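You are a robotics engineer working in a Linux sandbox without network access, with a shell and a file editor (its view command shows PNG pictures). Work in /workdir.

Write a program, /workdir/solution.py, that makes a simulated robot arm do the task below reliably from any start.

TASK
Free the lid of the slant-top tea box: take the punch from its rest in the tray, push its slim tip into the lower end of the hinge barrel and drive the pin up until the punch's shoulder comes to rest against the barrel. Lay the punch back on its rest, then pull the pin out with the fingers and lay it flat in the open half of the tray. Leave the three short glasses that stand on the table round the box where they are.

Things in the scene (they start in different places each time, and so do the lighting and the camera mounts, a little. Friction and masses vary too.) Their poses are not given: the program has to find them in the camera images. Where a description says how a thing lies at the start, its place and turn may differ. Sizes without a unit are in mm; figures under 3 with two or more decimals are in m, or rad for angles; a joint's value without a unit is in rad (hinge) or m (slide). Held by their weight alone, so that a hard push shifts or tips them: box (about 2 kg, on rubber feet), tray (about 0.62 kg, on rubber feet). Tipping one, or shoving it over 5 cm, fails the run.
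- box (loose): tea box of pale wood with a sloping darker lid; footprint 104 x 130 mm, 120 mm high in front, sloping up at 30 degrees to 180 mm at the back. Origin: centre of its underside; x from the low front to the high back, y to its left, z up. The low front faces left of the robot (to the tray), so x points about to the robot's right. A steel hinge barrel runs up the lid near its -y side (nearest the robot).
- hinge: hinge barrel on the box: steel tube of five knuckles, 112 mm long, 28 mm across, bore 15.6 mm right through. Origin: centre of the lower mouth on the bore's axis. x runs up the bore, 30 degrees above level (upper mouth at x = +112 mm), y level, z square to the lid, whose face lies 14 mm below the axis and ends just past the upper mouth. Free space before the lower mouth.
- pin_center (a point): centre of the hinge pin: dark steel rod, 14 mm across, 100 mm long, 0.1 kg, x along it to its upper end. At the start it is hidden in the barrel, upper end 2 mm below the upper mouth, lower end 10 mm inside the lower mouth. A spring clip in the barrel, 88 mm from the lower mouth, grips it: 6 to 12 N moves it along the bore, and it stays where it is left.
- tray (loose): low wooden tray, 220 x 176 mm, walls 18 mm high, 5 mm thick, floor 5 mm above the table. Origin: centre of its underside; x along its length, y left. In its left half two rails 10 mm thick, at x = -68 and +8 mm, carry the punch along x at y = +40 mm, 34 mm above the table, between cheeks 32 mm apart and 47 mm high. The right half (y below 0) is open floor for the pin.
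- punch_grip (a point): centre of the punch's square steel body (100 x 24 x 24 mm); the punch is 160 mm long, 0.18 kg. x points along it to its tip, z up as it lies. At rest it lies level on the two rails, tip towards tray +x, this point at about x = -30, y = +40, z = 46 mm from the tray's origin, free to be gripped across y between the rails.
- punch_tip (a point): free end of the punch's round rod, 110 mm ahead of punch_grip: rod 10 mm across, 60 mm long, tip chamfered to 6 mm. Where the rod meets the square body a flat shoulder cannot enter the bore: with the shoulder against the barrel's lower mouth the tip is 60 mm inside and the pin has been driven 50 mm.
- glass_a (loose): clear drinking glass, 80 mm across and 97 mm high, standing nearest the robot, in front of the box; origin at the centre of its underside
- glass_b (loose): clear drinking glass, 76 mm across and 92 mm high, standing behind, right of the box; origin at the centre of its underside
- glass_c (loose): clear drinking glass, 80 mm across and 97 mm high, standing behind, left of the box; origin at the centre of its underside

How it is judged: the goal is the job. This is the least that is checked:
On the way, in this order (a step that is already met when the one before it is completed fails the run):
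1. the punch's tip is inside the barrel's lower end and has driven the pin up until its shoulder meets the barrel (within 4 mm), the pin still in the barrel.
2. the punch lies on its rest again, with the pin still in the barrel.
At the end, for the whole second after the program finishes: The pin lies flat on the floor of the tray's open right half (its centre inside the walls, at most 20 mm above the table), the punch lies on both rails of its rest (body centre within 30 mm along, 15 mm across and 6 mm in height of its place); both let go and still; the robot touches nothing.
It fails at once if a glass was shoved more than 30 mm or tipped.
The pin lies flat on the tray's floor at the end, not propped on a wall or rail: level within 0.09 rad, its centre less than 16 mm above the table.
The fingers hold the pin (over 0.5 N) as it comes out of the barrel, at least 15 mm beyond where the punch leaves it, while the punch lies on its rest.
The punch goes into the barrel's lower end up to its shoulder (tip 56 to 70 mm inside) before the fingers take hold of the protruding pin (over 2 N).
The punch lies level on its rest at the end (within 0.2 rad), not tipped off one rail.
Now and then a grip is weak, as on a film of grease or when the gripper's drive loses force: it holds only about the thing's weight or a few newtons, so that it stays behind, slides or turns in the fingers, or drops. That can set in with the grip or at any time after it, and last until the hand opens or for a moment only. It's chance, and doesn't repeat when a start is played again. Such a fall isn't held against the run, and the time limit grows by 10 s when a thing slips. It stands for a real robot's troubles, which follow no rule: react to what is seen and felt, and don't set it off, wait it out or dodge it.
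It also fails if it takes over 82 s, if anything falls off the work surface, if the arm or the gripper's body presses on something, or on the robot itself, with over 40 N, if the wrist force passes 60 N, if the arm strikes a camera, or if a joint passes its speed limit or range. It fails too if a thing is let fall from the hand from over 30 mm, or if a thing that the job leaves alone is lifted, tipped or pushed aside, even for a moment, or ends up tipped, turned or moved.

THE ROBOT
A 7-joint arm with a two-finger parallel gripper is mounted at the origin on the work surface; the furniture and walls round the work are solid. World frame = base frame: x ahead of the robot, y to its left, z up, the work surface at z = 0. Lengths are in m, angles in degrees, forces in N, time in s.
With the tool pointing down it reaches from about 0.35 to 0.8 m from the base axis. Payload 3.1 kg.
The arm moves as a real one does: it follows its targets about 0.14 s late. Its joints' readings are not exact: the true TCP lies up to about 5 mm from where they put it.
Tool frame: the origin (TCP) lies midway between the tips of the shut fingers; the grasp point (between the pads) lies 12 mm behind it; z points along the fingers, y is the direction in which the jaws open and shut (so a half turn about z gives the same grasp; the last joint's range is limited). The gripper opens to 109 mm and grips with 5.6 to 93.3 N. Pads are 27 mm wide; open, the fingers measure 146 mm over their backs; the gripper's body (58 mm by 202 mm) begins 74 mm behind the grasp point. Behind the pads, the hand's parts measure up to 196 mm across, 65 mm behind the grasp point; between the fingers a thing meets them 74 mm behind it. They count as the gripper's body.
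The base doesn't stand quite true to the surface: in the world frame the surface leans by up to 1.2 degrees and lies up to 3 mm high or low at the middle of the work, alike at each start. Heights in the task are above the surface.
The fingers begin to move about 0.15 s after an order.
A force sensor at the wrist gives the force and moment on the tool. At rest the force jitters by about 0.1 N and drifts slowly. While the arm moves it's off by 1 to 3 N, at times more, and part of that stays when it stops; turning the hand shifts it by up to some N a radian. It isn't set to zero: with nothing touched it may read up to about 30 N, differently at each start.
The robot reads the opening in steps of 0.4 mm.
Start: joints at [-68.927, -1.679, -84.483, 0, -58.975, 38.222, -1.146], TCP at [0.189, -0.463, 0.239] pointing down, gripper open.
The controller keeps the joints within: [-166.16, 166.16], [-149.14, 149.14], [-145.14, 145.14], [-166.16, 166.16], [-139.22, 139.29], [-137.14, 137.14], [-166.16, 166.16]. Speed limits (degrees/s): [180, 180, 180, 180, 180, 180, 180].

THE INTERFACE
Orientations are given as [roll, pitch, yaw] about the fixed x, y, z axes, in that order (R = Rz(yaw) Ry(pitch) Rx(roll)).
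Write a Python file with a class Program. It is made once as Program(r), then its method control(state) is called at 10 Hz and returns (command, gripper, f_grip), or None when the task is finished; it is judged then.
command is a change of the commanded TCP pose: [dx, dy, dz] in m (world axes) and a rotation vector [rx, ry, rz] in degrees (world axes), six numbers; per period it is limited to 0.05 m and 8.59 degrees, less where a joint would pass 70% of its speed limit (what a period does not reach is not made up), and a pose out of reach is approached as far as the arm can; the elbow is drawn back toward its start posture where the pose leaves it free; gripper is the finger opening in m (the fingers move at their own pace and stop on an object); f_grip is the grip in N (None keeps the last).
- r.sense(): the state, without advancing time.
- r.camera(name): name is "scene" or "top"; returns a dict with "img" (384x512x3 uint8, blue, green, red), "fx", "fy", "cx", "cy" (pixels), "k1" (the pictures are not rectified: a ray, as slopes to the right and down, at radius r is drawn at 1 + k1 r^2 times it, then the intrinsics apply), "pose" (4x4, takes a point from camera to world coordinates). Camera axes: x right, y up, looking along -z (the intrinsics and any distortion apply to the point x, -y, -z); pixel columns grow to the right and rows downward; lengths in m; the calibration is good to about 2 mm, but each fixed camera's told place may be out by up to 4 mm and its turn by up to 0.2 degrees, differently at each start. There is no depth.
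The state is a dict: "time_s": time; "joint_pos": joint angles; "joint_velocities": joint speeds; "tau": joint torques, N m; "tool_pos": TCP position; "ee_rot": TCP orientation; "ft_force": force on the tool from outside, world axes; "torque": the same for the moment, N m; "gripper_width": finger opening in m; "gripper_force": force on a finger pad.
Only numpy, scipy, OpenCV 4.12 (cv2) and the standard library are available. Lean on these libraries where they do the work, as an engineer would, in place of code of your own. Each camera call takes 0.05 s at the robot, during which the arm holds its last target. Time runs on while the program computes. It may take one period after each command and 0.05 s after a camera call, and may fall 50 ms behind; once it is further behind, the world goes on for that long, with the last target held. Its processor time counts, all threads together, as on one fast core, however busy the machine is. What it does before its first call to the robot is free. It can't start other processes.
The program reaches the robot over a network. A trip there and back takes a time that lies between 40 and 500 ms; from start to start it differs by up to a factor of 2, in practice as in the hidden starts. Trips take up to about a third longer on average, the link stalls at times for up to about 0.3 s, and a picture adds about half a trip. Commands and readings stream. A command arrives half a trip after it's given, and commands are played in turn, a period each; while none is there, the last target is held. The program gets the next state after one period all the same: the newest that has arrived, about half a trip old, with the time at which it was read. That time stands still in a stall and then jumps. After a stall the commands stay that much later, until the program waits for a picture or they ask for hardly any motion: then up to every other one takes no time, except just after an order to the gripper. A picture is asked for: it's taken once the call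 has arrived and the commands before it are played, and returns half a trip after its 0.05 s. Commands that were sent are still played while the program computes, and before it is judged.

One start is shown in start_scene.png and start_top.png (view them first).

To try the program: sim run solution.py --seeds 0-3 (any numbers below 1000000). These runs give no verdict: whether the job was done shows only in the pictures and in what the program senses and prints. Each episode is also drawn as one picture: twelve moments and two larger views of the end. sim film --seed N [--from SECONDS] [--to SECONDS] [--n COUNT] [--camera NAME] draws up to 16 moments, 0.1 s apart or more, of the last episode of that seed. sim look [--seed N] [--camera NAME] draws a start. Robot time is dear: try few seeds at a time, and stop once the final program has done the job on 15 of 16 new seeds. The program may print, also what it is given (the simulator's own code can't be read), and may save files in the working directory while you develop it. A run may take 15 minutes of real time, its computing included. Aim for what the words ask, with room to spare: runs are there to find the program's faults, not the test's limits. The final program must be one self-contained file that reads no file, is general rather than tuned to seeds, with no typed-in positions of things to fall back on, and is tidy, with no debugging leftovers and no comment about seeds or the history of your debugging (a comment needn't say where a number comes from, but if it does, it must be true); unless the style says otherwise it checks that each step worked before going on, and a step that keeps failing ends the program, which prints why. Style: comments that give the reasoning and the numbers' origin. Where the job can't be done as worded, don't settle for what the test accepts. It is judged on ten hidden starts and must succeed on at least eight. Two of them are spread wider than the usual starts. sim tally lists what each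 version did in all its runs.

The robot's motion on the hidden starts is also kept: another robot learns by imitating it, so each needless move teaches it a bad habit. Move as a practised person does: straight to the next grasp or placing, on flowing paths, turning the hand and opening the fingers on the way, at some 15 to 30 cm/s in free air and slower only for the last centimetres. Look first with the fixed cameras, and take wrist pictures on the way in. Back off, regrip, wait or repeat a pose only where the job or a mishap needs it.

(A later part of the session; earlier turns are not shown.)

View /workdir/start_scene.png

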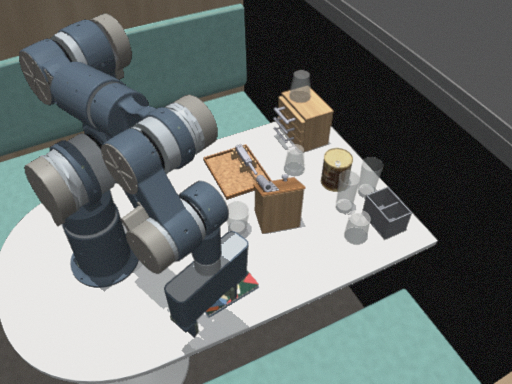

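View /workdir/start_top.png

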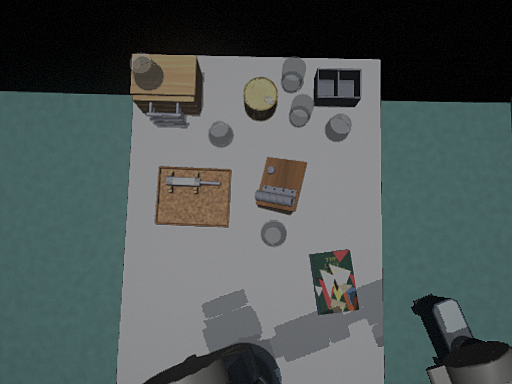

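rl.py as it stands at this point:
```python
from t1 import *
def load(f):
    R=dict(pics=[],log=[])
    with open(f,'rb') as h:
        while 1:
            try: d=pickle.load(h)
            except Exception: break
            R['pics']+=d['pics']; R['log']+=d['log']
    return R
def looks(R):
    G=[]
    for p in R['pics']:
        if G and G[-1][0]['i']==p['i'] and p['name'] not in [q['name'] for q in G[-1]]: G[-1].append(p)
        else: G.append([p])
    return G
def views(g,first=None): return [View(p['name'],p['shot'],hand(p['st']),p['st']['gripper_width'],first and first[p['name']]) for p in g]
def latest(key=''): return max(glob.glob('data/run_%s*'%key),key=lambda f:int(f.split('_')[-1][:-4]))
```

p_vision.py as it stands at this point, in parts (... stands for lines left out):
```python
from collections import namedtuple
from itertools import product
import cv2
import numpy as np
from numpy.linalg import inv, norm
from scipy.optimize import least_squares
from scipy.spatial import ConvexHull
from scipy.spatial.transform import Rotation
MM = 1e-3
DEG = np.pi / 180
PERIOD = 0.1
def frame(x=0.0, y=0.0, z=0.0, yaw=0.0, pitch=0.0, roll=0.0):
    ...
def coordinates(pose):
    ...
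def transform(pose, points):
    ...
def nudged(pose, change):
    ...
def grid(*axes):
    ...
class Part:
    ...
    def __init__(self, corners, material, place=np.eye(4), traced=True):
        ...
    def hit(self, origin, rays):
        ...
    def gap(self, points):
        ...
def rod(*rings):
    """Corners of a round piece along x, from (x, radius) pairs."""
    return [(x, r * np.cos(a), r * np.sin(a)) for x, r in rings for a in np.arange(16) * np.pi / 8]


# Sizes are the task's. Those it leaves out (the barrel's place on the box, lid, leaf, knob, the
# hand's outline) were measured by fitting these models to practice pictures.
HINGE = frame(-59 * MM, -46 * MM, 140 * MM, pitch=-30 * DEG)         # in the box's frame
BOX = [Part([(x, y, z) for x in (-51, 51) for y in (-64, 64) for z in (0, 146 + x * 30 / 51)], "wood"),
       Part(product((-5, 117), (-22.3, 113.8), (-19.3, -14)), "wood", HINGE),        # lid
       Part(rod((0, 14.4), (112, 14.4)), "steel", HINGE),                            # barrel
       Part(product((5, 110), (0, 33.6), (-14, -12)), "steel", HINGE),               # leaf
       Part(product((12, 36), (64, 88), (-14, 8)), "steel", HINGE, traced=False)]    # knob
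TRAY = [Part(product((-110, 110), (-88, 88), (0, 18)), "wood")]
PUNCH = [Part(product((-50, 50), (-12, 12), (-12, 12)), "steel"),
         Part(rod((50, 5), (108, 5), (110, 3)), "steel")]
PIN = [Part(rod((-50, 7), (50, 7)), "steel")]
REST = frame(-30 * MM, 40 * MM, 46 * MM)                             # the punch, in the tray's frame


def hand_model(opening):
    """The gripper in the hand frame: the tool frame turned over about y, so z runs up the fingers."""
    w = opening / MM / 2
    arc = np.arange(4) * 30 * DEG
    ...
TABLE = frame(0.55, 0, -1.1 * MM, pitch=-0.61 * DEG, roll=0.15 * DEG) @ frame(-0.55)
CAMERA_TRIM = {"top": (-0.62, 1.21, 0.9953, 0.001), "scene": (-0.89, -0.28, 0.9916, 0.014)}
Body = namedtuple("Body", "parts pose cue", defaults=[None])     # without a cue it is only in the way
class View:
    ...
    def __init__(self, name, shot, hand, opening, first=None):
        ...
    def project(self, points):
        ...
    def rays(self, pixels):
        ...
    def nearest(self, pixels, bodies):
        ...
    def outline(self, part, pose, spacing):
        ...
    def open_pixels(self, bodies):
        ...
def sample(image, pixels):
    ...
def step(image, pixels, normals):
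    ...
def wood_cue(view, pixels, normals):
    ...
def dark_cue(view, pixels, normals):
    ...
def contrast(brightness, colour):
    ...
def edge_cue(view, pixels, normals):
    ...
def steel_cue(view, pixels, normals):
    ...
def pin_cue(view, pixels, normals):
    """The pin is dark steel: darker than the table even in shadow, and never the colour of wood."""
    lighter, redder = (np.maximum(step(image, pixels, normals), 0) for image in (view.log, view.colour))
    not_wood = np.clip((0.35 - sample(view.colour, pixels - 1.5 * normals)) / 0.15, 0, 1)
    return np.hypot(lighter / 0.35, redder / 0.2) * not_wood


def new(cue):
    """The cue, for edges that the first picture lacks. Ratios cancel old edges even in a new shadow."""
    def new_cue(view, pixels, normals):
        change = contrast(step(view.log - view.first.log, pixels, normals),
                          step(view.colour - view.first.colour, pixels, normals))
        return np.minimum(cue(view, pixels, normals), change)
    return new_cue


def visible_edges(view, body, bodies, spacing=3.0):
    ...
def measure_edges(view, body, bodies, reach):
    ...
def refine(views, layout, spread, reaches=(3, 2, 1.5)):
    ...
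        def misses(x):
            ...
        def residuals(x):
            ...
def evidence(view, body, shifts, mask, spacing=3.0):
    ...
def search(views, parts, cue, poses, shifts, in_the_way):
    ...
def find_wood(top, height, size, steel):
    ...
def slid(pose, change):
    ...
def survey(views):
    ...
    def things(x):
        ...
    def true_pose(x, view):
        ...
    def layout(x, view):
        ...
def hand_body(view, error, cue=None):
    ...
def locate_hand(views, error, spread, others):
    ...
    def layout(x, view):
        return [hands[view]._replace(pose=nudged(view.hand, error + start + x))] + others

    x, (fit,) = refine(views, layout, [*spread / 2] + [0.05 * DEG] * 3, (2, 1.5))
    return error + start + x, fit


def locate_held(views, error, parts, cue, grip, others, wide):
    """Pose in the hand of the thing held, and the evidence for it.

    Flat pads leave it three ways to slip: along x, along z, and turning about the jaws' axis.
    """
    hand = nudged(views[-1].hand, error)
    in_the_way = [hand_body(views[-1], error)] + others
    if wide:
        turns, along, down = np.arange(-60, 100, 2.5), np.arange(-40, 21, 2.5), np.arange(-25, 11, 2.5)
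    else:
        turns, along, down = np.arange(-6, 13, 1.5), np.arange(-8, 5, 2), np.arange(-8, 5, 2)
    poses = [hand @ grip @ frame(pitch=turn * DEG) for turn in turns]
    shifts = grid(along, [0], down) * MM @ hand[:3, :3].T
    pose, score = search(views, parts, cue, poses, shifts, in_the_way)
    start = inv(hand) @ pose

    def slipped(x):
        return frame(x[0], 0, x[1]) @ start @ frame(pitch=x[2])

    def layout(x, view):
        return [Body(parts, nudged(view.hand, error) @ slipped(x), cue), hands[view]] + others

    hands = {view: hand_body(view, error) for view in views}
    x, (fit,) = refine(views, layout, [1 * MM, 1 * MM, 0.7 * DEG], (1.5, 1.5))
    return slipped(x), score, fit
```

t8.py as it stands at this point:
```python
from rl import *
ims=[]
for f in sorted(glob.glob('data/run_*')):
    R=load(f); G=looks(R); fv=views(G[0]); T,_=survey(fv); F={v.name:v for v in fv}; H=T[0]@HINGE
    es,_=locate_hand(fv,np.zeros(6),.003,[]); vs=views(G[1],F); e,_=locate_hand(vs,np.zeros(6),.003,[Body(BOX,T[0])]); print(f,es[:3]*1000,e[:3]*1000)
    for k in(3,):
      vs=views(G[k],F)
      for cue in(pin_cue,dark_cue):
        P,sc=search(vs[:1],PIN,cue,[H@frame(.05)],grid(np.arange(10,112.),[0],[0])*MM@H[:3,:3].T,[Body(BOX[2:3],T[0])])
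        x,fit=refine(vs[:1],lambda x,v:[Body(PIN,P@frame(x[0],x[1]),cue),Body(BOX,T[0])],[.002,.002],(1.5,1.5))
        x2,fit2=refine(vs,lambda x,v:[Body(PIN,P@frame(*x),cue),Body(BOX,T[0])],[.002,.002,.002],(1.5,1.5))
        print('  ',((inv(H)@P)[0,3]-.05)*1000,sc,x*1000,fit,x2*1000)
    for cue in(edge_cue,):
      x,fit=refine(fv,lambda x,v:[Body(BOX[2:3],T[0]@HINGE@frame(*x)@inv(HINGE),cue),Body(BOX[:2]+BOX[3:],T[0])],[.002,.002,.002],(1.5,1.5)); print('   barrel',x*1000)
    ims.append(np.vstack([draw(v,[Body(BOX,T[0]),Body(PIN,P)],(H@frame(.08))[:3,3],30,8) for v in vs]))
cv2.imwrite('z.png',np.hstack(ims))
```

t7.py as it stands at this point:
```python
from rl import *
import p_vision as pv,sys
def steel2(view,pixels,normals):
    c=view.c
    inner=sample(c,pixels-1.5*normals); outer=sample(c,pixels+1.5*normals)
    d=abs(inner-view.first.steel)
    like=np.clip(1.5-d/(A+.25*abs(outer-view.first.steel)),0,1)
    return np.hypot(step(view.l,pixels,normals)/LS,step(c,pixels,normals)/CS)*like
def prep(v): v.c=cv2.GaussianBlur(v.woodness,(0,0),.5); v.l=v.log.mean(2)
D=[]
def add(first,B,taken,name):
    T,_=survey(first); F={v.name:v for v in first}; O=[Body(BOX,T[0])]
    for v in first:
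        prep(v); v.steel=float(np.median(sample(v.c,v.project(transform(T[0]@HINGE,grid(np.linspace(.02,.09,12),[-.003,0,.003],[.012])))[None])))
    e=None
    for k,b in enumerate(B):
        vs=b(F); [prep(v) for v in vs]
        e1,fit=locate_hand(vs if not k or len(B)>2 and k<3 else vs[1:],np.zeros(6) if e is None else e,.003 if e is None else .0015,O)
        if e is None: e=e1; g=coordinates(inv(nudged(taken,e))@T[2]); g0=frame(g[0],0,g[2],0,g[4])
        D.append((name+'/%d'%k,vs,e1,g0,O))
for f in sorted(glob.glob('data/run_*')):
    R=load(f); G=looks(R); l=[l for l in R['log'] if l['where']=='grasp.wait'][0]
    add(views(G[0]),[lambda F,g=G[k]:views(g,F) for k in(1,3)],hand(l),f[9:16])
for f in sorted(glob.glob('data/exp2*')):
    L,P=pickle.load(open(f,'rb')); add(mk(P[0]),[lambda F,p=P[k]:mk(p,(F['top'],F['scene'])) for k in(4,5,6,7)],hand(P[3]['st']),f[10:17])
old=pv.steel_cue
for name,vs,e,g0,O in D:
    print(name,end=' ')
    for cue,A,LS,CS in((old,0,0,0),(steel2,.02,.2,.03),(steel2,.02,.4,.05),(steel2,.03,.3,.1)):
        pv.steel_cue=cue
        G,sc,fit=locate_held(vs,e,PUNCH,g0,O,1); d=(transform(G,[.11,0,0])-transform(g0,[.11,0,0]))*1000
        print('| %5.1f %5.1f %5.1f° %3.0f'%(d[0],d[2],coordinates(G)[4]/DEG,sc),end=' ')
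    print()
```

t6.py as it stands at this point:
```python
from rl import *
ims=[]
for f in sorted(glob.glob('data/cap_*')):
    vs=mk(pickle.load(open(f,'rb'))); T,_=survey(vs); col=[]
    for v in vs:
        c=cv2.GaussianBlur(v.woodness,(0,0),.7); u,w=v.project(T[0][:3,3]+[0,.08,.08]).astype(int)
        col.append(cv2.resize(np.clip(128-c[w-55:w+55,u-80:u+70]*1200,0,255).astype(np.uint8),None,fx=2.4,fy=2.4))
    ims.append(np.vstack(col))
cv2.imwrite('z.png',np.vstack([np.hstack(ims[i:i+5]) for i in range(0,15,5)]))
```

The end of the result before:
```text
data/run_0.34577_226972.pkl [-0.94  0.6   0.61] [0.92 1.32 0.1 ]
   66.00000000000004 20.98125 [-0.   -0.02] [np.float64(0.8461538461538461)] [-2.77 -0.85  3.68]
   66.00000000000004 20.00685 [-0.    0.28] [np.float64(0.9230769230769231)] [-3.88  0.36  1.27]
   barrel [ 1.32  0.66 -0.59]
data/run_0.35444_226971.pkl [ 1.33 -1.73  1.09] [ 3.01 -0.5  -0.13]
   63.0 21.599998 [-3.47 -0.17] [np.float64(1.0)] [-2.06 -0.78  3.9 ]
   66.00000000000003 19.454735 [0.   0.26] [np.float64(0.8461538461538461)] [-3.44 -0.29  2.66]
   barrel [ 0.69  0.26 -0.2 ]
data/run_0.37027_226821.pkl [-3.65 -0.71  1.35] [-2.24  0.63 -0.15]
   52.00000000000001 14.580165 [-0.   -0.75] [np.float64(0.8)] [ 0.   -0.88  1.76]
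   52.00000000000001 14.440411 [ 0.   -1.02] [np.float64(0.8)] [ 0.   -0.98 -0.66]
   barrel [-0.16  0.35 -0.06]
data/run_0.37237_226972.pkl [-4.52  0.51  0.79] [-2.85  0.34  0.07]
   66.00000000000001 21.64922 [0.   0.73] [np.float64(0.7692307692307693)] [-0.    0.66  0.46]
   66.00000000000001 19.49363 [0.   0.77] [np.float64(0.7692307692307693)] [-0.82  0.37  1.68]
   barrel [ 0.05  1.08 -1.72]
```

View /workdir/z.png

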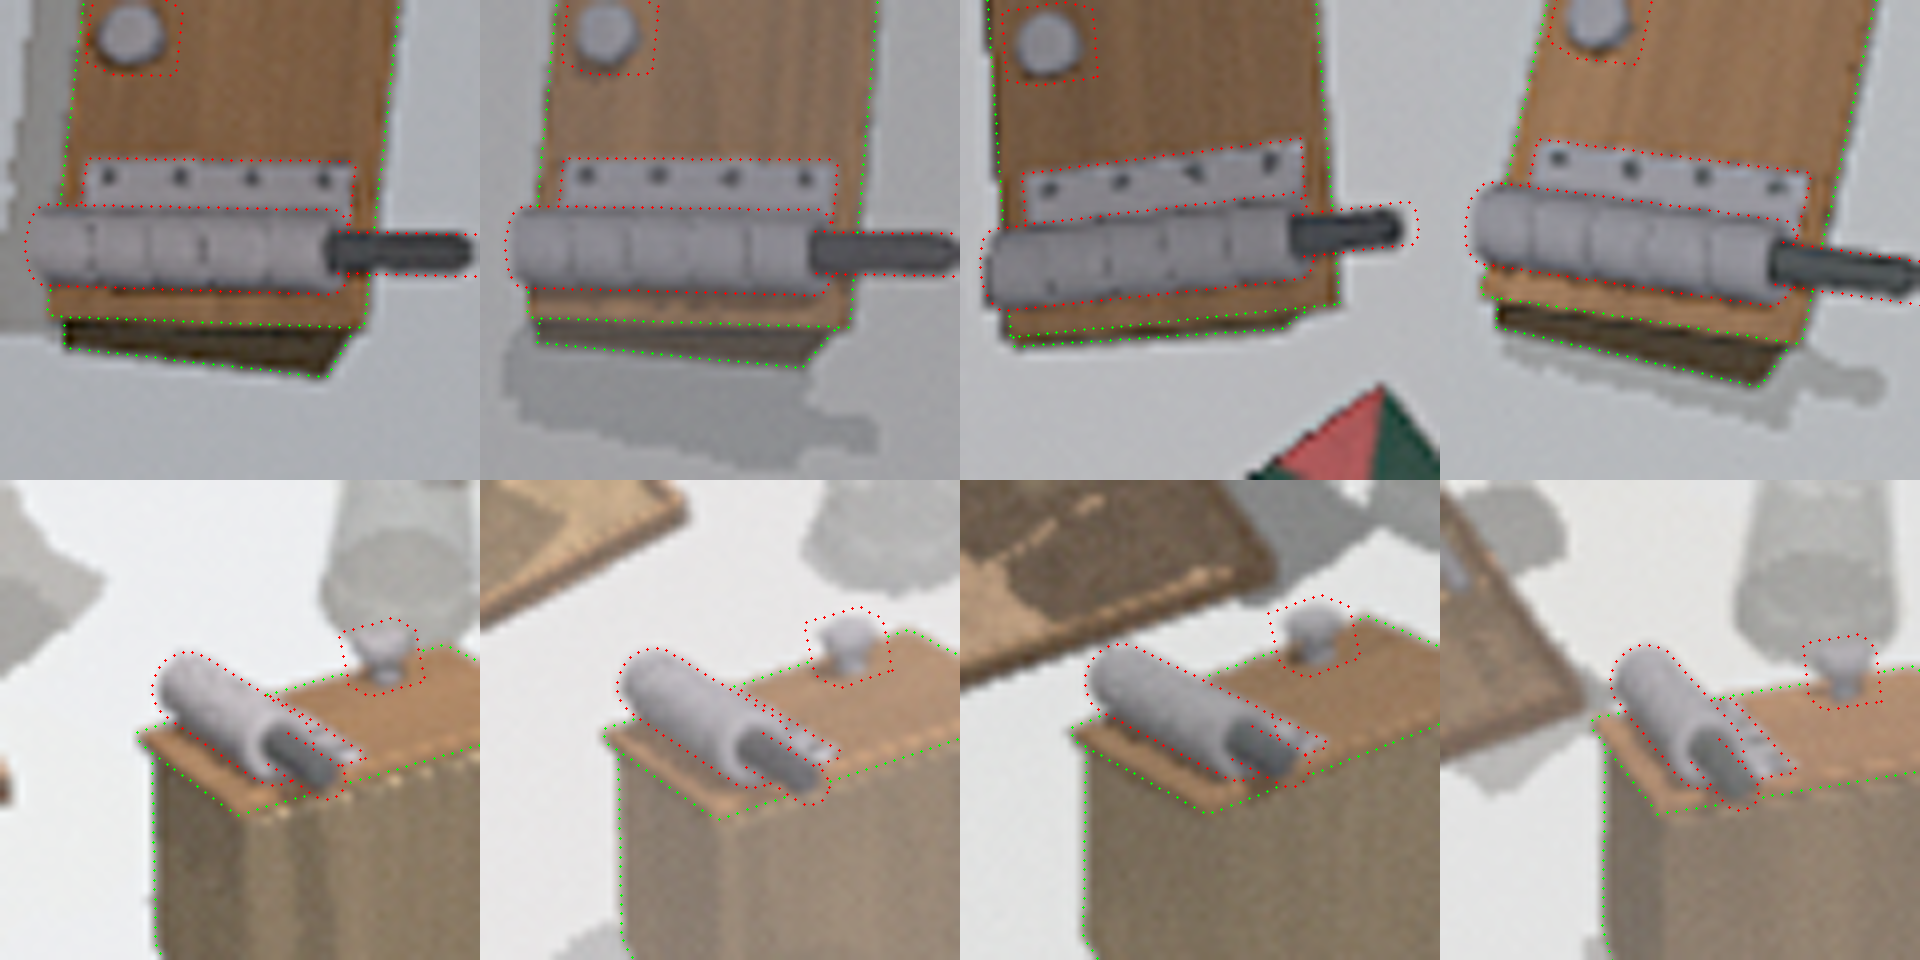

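```bash
cd /workdir; python3 - <<'E'
s=open('p_vision.py').read()
s=s.replace("HINGE = frame(-59 * MM, -46 * MM, 140 * MM, pitch=-30 * DEG)         #","HINGE = frame(-58.3 * MM, -45.6 * MM, 140.4 * MM, pitch=-30 * DEG)   #")
s=s.replace("product((-5, 117), (-22.3, 113.8), (-19.3, -14))","product((-5.8, 116.2), (-22.7, 113.4), (-19.3, -14))").replace("product((5, 110), (0, 33.6)","product((4.2, 109.2), (0, 33.2)")
a=s.index("def locate_held")
s=s[:a]+'''def locate_held(views, error, parts, cue, grip, turns, others):
    """Pose in the hand of the thing held: `grip`, unless the pictures clearly show another.

    Flat pads leave it three ways to slip: along x, along z, and turning about the jaws' axis.
    """
    hand = nudged(views[-1].hand, error)
    hands = {view: hand_body(view, error) for view in views}
    in_the_way = [hands[views[-1]]] + others

    def best(turns, along, down):
        poses = [hand @ grip @ frame(pitch=turn * DEG) for turn in turns]
        return search(views, parts, cue, poses, grid(along, [0], down) * MM @ hand[:3, :3].T, in_the_way)

    _, unmoved = best([-1, 0, 1], [-1.5, 0, 1.5], [-1.5, 0, 1.5])
    pose, score = best(turns, np.arange(-30, 8, 2.5), np.arange(-20, 3, 2.5))
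    print("HELD", round(unmoved, 1), round(score, 1), coordinates(inv(grip) @ inv(hand) @ pose) * [1000, 1000, 1000, 57, 57, 57])
    if score < unmoved + 8:           # shadows alone can win a few pixels of outline
        return grip

    def slipped(x):
        return frame(x[0], 0, x[1]) @ inv(hand) @ pose @ frame(pitch=x[2])

    def layout(x, view):
        return [Body(parts, nudged(view.hand, error) @ slipped(x), cue), hands[view]] + others

    return slipped(refine(views, layout, [1 * MM, 1 * MM, 0.7 * DEG], (1.5, 1.5))[0])


def rocked(box, angle):
    """The box tipped back over its rear feet."""
    return box @ frame(50 * MM) @ frame(pitch=angle) @ frame(-50 * MM)


def relocate(views, error, box, tray):
    """Box and tray after a possible shove, and how far the box is tipped back."""
    hands = {view: hand_body(view, error) for view in views}

    def layout(x, view):
        return [Body(BOX, rocked(slid(box, x), x[3]), wood_cue), Body(TRAY, slid(tray, x[4:]), wood_cue),
                hands[view]]

    x, _ = refine(views, layout, [3 * MM, 3 * MM, 2 * DEG, 3 * DEG, 2 * MM, 2 * MM, 1 * DEG], (5, 2.5, 1.5))
    return slid(box, x), slid(tray, x[4:]), x[3]


def pin_depth(top, box):
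    """How far the pin's lower end is up the bore, from where its upper end shows; None if unseen."""
    hinge = box @ HINGE
    xs = np.arange(108, 225, 0.5) * MM
    axis, left, right = (top.project(transform(hinge, grid(xs, [y * MM], [0]))) for y in (0, 7, -7))
    across = (left - right) / norm(left - right, axis=1, keepdims=True)
    flanks = np.minimum(pin_cue(top, left[None], across), pin_cue(top, right[None], -across))[0]
    rough = np.cumsum(np.clip(flanks, 0, 1) - 0.4)
    if rough.max() < 4:
        return None
    along = np.gradient(axis, axis=0)
    end = dark_cue(top, axis[None], along / norm(along, axis=1, keepdims=True))[0]
    end[abs(xs - xs[rough.argmax()]) > 8 * MM] = 0
    # Seen from above, the slanted end face reaches 4 mm past the axis's end.
    return xs[end.argmax()] - 104 * MM


def locate_lying(views, parts, cue, pose, reach, in_the_way):
    """A thing that should lie level within reach = (along, across, yaw) of a pose; and the fit."""
    along, across, yaw = (np.arange(-n, n + 1) * unit for r, unit in zip(reach, (2 * MM, 2 * MM, 3 * DEG))
                          for n in [round(r / unit)])
    start, score = search(views, parts, cue, [pose @ frame(yaw=a) for a in yaw],
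                          grid(along, across, [0]) @ pose[:3, :3].T, in_the_way)
    x, (fit,) = refine(views, lambda x, view: [Body(parts, slid(start, x), cue)] + in_the_way,
                       [2 * MM, 1.5 * MM, 1.5 * DEG], (1.5, 1.5))
    print("LYING", round(score, 1), round(fit, 2), coordinates(inv(pose) @ slid(start, x))[:4] * [1000, 1000, 1000, 57])
    return slid(start, x), score


def locate_fallen(views, parts, cue, radius, in_the_way):
    """Pose of a thing that lies anywhere, flat or propped on something, and the evidence for it."""
    top, cue = views[0], new(cue)
    # The top camera alone proposes places and directions, where the picture has changed...
    places = transform(TABLE, grid(np.arange(0.25, 0.85, 0.004), np.arange(-0.42, 0.42, 0.004), [radius]))
    change = abs(top.log - top.first.log) + abs(top.colour - top.first.colour)
    change = cv2.dilate(cv2.morphologyEx(change, cv2.MORPH_TOPHAT, np.ones((15, 15))), np.ones((3, 3)))
    places = places[np.argsort(-sample(change, top.project(places)[None])[0])[:2500]]
    middle, mask = TABLE @ frame(0.55, 0, radius), top.open_pixels(in_the_way)
    yaws = np.arange(0, 360 if parts is PUNCH else 180, 5) * DEG
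    scores = np.array([evidence(top, Body(parts, middle @ frame(yaw=yaw), cue), places - middle[:3, 3], mask, 5.0)
                       for yaw in yaws])
    # ...and both cameras then settle height and slope, sliding each along the top camera's ray.
    found = []
    for _ in range(4):
        i, j = np.unravel_index(scores.argmax(), scores.shape)
        start = frame(*places[j] - middle[:3, 3]) @ middle @ frame(yaw=yaws[i])
        scores[np.ix_(np.cos(yaws - yaws[i]) > 0.9, norm(places - places[j], axis=1) < 0.04)] = -np.inf
        ray = top.pose[:3, 3] - places[j]
        axes = np.array([start[:3, 0], start[:3, 1], ray / ray[2]])
        shifts = grid(np.arange(-12, 13, 3), [-2, 0, 2], np.arange(0, 46, 3)) * MM @ axes
        poses = [start @ frame(yaw=a * DEG, pitch=b * DEG) for a, b in product((-2, 0, 2), range(-24, 25, 6))]
        found.append(search(views, parts, cue, poses, shifts, in_the_way))
        print("FALLEN", coordinates(found[-1][0]) * [1000, 1000, 1000, 57, 57, 57], found[-1][1])
    start, score = max(found, key=lambda candidate: candidate[1])
    x, _ = refine(views, lambda x, view: [Body(parts, start @ frame(*x), cue)] + in_the_way,
                  [2 * MM] * 3 + [2 * DEG] * 2, (2, 1.5))
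    pose = start @ frame(*x)
    # Lying on the table or the tray's floor is likely, and gives the height better than pictures do.
    level = coordinates(inv(TABLE) @ pose)
    if level[2] < radius + 8 * MM and abs(level[4]) < 5 * DEG:
        pose = TABLE @ frame(level[0], level[1], radius, level[3])
    return pose, score


def locate_glasses(views, others):
    """Upright cylinders round the five most glass-like outlines: the three short glasses and two tall."""
    places = grid(np.arange(-0.3, 0.32, 0.005), np.arange(-0.42, 0.42, 0.005), [0])
    middle, scores = TABLE @ frame(0.55), 0
    for view in views:
        mask = view.open_pixels(others)
        scores = scores + np.array([evidence(view, Body(shape, middle, edge_cue), places @ middle[:3, :3].T, mask, 5.0)
                                    for shape in GLASSES])
    scores, glasses = scores.max(0), []
    for _ in range(5):
        best = places[scores.argmax()]
        print("GLASS", best * 1000 + [550, 0, 0], scores.max())
        glasses.append(middle @ frame(*best))
        scores[norm(places - best, axis=1) < 0.06] = -np.inf
    return glasses
'''
s=s.replace('''REST = frame''','''GLASSES = [[Part(rod((0, foot), (95, rim)), "glass", frame(pitch=-90 * DEG))] for foot, rim in ((30, 39), (39, 30))]
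REST = frame''')
open('p_vision.py','w').write(s)
E
cat > t9.py <<'E'
from rl import *
for f in sorted(glob.glob('data/run_*')):
    R=load(f); G=looks(R); fv=views(G[0]); T,_=survey(fv); F={v.name:v for v in fv}
    vs=views(G[1],F); e,_=locate_hand(vs,np.zeros(6),.003,[Body(BOX,T[0])]); print(f)
    l=[l for l in R['log'] if l['where']=='grasp.wait'][0]; g=coordinates(inv(nudged(hand(l),e))@T[2]); g0=frame(g[0],0,g[2],0,g[4])
    t=time.process_time(); locate_held(vs,e,PUNCH,steel_cue,g0,np.arange(-15,46,2.5),[Body(BOX,T[0])]); print(time.process_time()-t)
    for k in(1,2,3,7):
        vs=views(G[k],F); t=time.process_time(); b,tr,a=relocate(vs,e,T[0],T[1]); d=pin_depth(vs[0],rocked(b,a)); print('  ',k,a/DEG,d,coordinates(inv(T[1])@tr)[:4]*1000,'%.2f'%(time.process_time()-t))
    vs=views(G[4],F)[1:]; t=time.process_time();locate_lying(vs,PUNCH,steel_cue,T[1]@REST,(.024,.004,0),[hand_body(vs[0],e),Body(BOX,T[0])]); print(time.process_time()-t)
    vs=views(G[6],F)[1:]; locate_held(vs,e,PIN,pin_cue,frame(-.023,0,.008),np.arange(-90,11,5),[Body(BOX,T[0])])
    vs=views(G[7],F)[1:]; t=time.process_time();locate_lying(vs,PIN,pin_cue,T[1]@frame(-.015,-.038,.012),(.03,.036,.3),[hand_body(vs[0],e),Body(BOX,T[0])]); print(time.process_time()-t)
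ims=[]
for f in sorted(glob.glob('data/cap_*'))[:12]:
    vs=mk(pickle.load(open(f,'rb'))); T,_=survey(vs); t=time.process_time()
    import io,contextlib
    with contextlib.redirect_stdout(io.StringIO()): Gs=locate_glasses(vs,[Body(BOX,T[0]),Body(TRAY,T[1])])
    ims.append(draw(vs[0],[Body(GLASSES[0],g) for g in Gs],[.6,0,0],140,2)[:,50:-50])
print(time.process_time()-t)
cv2.imwrite('z.png',np.vstack([np.hstack(ims[i:i+4]) for i in(0,4,8)]))
E
OMP_NUM_THREADS=1 python3 t9.py
```

View /workdir/z.png

```text
data/run_0.34577_226972.pkl
HELD 42.0 41.8 [ 2.51  0.    2.49  0.    0.   -0.  ]
0.10439631099999991
   1 0.05334196678598219 None [-0.04 -0.1   0.    0.98] 0.11
   2 0.19327023479630578 0.059 [ 0.05 -0.15 -0.   -0.12] 0.11
   3 0.10211182752375984 0.059 [-0.26 -0.14  0.    1.9 ] 0.11
   7 0.01551270729161813 None [ 0.38  3.54 -0.    3.42] 0.12
LYING 33.9 1.0 [-1.22 -2.19  0.   -0.22]
0.020145857999999794
HELD 4.7 7.2 [-15.    -0.    -7.5   -0.     9.95   0.  ]
LYING 28.5 1.0 [  0.71 -12.01   0.     1.6 ]
0.06398969100000018
data/run_0.35444_226971.pkl
HELD 43.7 43.7 [ 0.  0.  0. -0.  0. -0.]
0.10174377500000009
   1 -0.021624158856982566 None [ 0.54 -0.15  0.   -4.21] 0.19
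   2 0.17460300859903904 0.059 [-0.04  0.61  0.   -6.19] 0.19
   3 -0.006676922051251676 0.06 [ 0.02 -0.06  0.   -1.  ] 0.11
   7 -0.027234221100982822 None [ 0.06 -0.18 -0.    0.9 ] 0.11
LYING 28.4 1.0 [-0.91 -1.45  0.    0.15]
0.02297149700000034
HELD 4.4 6.1 [  5.     0.    -5.     0.   -14.92  -0.  ]
LYING 24.0 1.0 [-1.95 29.8   0.    4.54]
0.055392067000000544
data/run_0.37027_226821.pkl
HELD 46.7 46.6 [-0.01  0.   -5.    0.   -2.49 -0.  ]
0.09236763300000028
   1 -0.16603430827940382 None [ 0.62 -4.21  0.    2.7 ] 0.11
   2 2.514079206055975 0.045499999999999985 [-0.05 -4.24  0.    1.45] 0.12
   3 -0.15517309621211356 0.044999999999999984 [ 0.3  -3.93  0.   -2.98] 0.14
   7 -0.14136069065506762 None [ 0.96 -3.74  0.   10.28] 0.11
LYING 26.8 1.0 [-5.89 -0.77 -0.    0.33]
0.018331610999999803
HELD -1.3 5.4 [ -2.5   -0.   -15.    -0.   -24.87   0.  ]
LYING 25.2 0.92 [-13.26  -2.01   0.    -1.74]
0.058031533999999496
data/run_0.37237_226972.pkl
HELD 40.3 40.5 [-5.    0.    0.01  0.    2.49 -0.  ]
0.09590984000000002
   1 -0.10271183296464181 None [ 0.46 -3.66  0.   -5.36] 0.12
   2 0.11071575617679935 0.0595 [-0.12 -3.54  0.   -2.19] 0.12
   3 -0.04544991936306815 0.06 [-0.03 -3.64  0.   -2.1 ] 0.11
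   7 -0.08083404546533288 None [ 0.42 -2.03  0.   -1.74] 0.12
LYING 34.4 1.0 [-1.1  -2.87  0.    0.6 ]
0.018914199999999326
HELD 4.5 8.1 [ -2.5   0.  -20.    0.  -19.9  -0. ]
LYING 26.0 1.0 [-2.3   2.7   0.    4.05]
0.058040672000000626
0.3037867489999968
```

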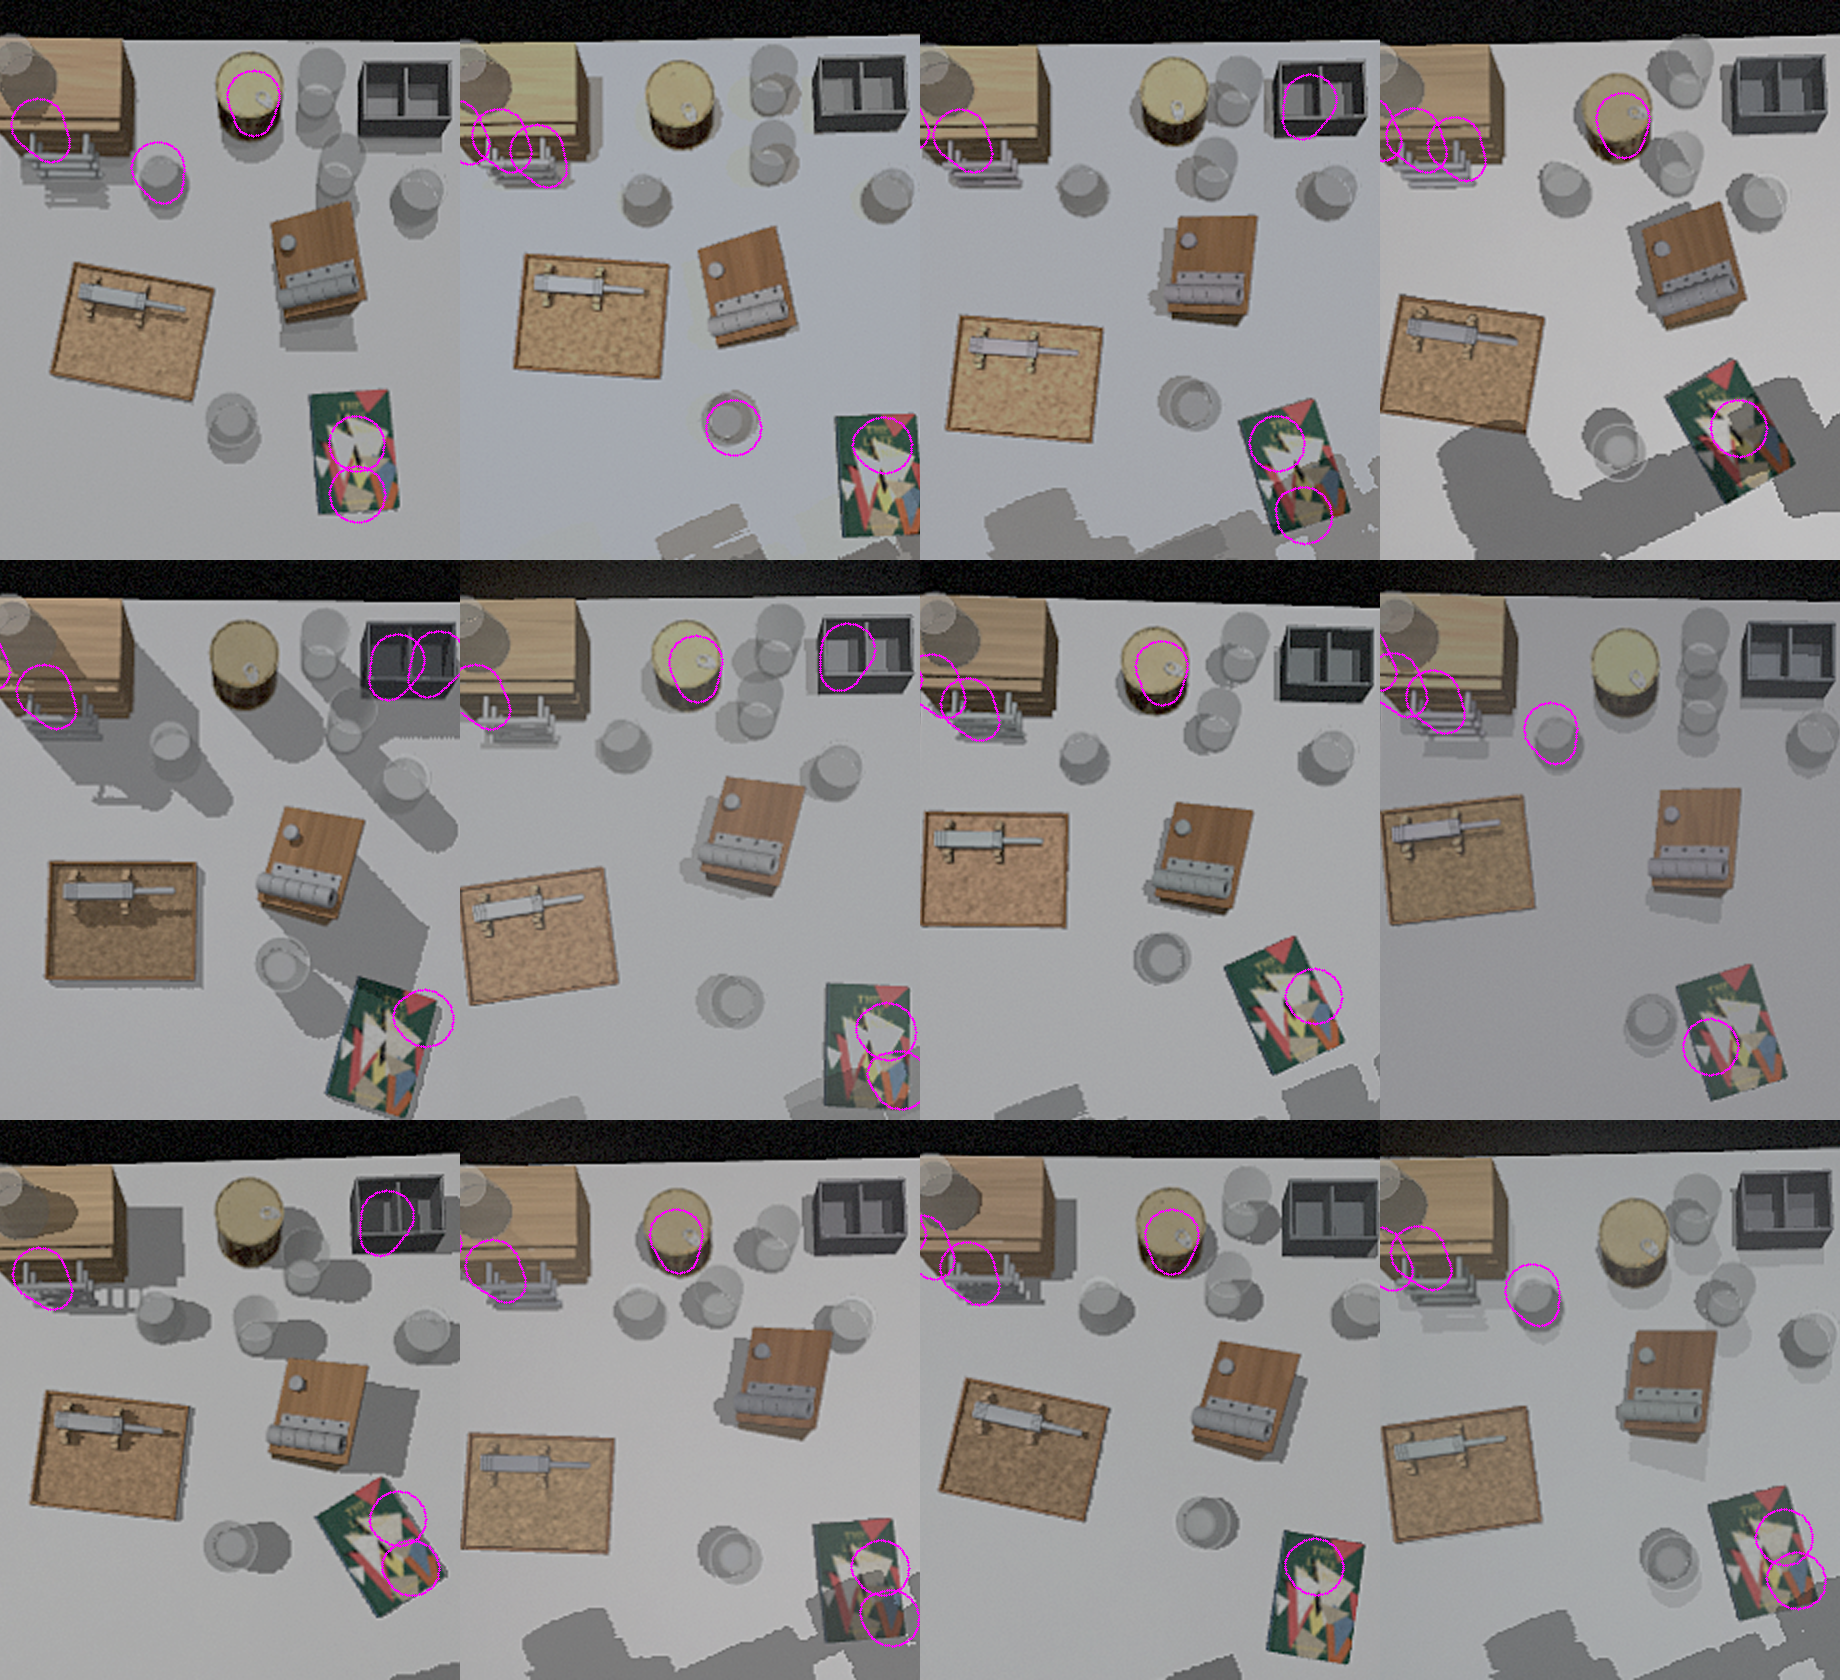

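```bash
cd /workdir; python3 - <<'E'
s=open('p_vision.py').read()
s=s.replace('''def new(cue):''','''def glass_cue(view, pixels, normals):
    """A glass darkens the table a little, without colouring it."""
    plain = np.prod([abs(sample(view.colour, pixels + d * normals)) < 0.12 for d in (-4, -1.5, 1.5, 4)], 0)
    return step(view.log, pixels, normals) / 0.1 * plain


def new(cue):''').replace("Body(shape, middle, edge_cue)","Body(shape, middle, glass_cue)")
s=s.replace('''        scores = scores + np.array([evidence(view, Body(shape, middle, glass_cue), places @ middle[:3, :3].T, mask, 5.0)
                                    for shape in GLASSES])
''','''        scores = scores + np.maximum(0, [evidence(view, Body(shape, middle, glass_cue), places @ middle[:3, :3].T, mask, 4.0)
                                    for shape in GLASSES])
''')
open('p_vision.py','w').write(s)
s=open('t9.py').read()
open('t10.py','w').write("from rl import *\n"+s[s.index("ims=[]"):].replace("with contextlib.redirect_stdout(io.StringIO()): Gs","Gs"))
E
python3 t10.py | awk '{printf "%s ", $NF; if(NR%5==0)print ""}'
```

View /workdir/z.png

```text
64.37889251708984 47.91728439331054 46.424794769287104 41.14531860351562 33.12406921386718 
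37.93771514892577 31.393731689453112 25.336488342285147 22.39842529296874 18.672298431396484 
61.591561889648425 56.054615783691396 50.39999999999999 33.98246192932128 23.10775375366211 
45.83571624755858 43.80086593627929 34.522694396972646 29.44140472412109 19.99055557250976 
36.42459831237792 34.05780639648437 30.28778991699218 27.522879028320304 26.043748474121085 
61.73972702026366 59.03463897705077 47.0849998474121 26.644821166992188 24.127184295654295 
70.50891799926757 61.75851135253906 50.972945404052716 30.81108016967773 27.889627075195314 
68.81747360229491 45.80582351684569 41.63223114013671 36.573510742187494 27.296043395996087 
43.68168487548827 43.54947967529296 40.05789146423338 36.558646392822254 36.46992874145507 
50.13513259887694 47.5529197692871 43.9126609802246 32.60132598876953 27.852161026000974 
53.03746871948241 50.39999999999999 45.758655548095696 31.031553268432607 29.433105468749993 
60.83981933593749 60.68775939941405 50.39999999999999 49.472831726074205 30.52495002746582 
0.33725714100000026
```

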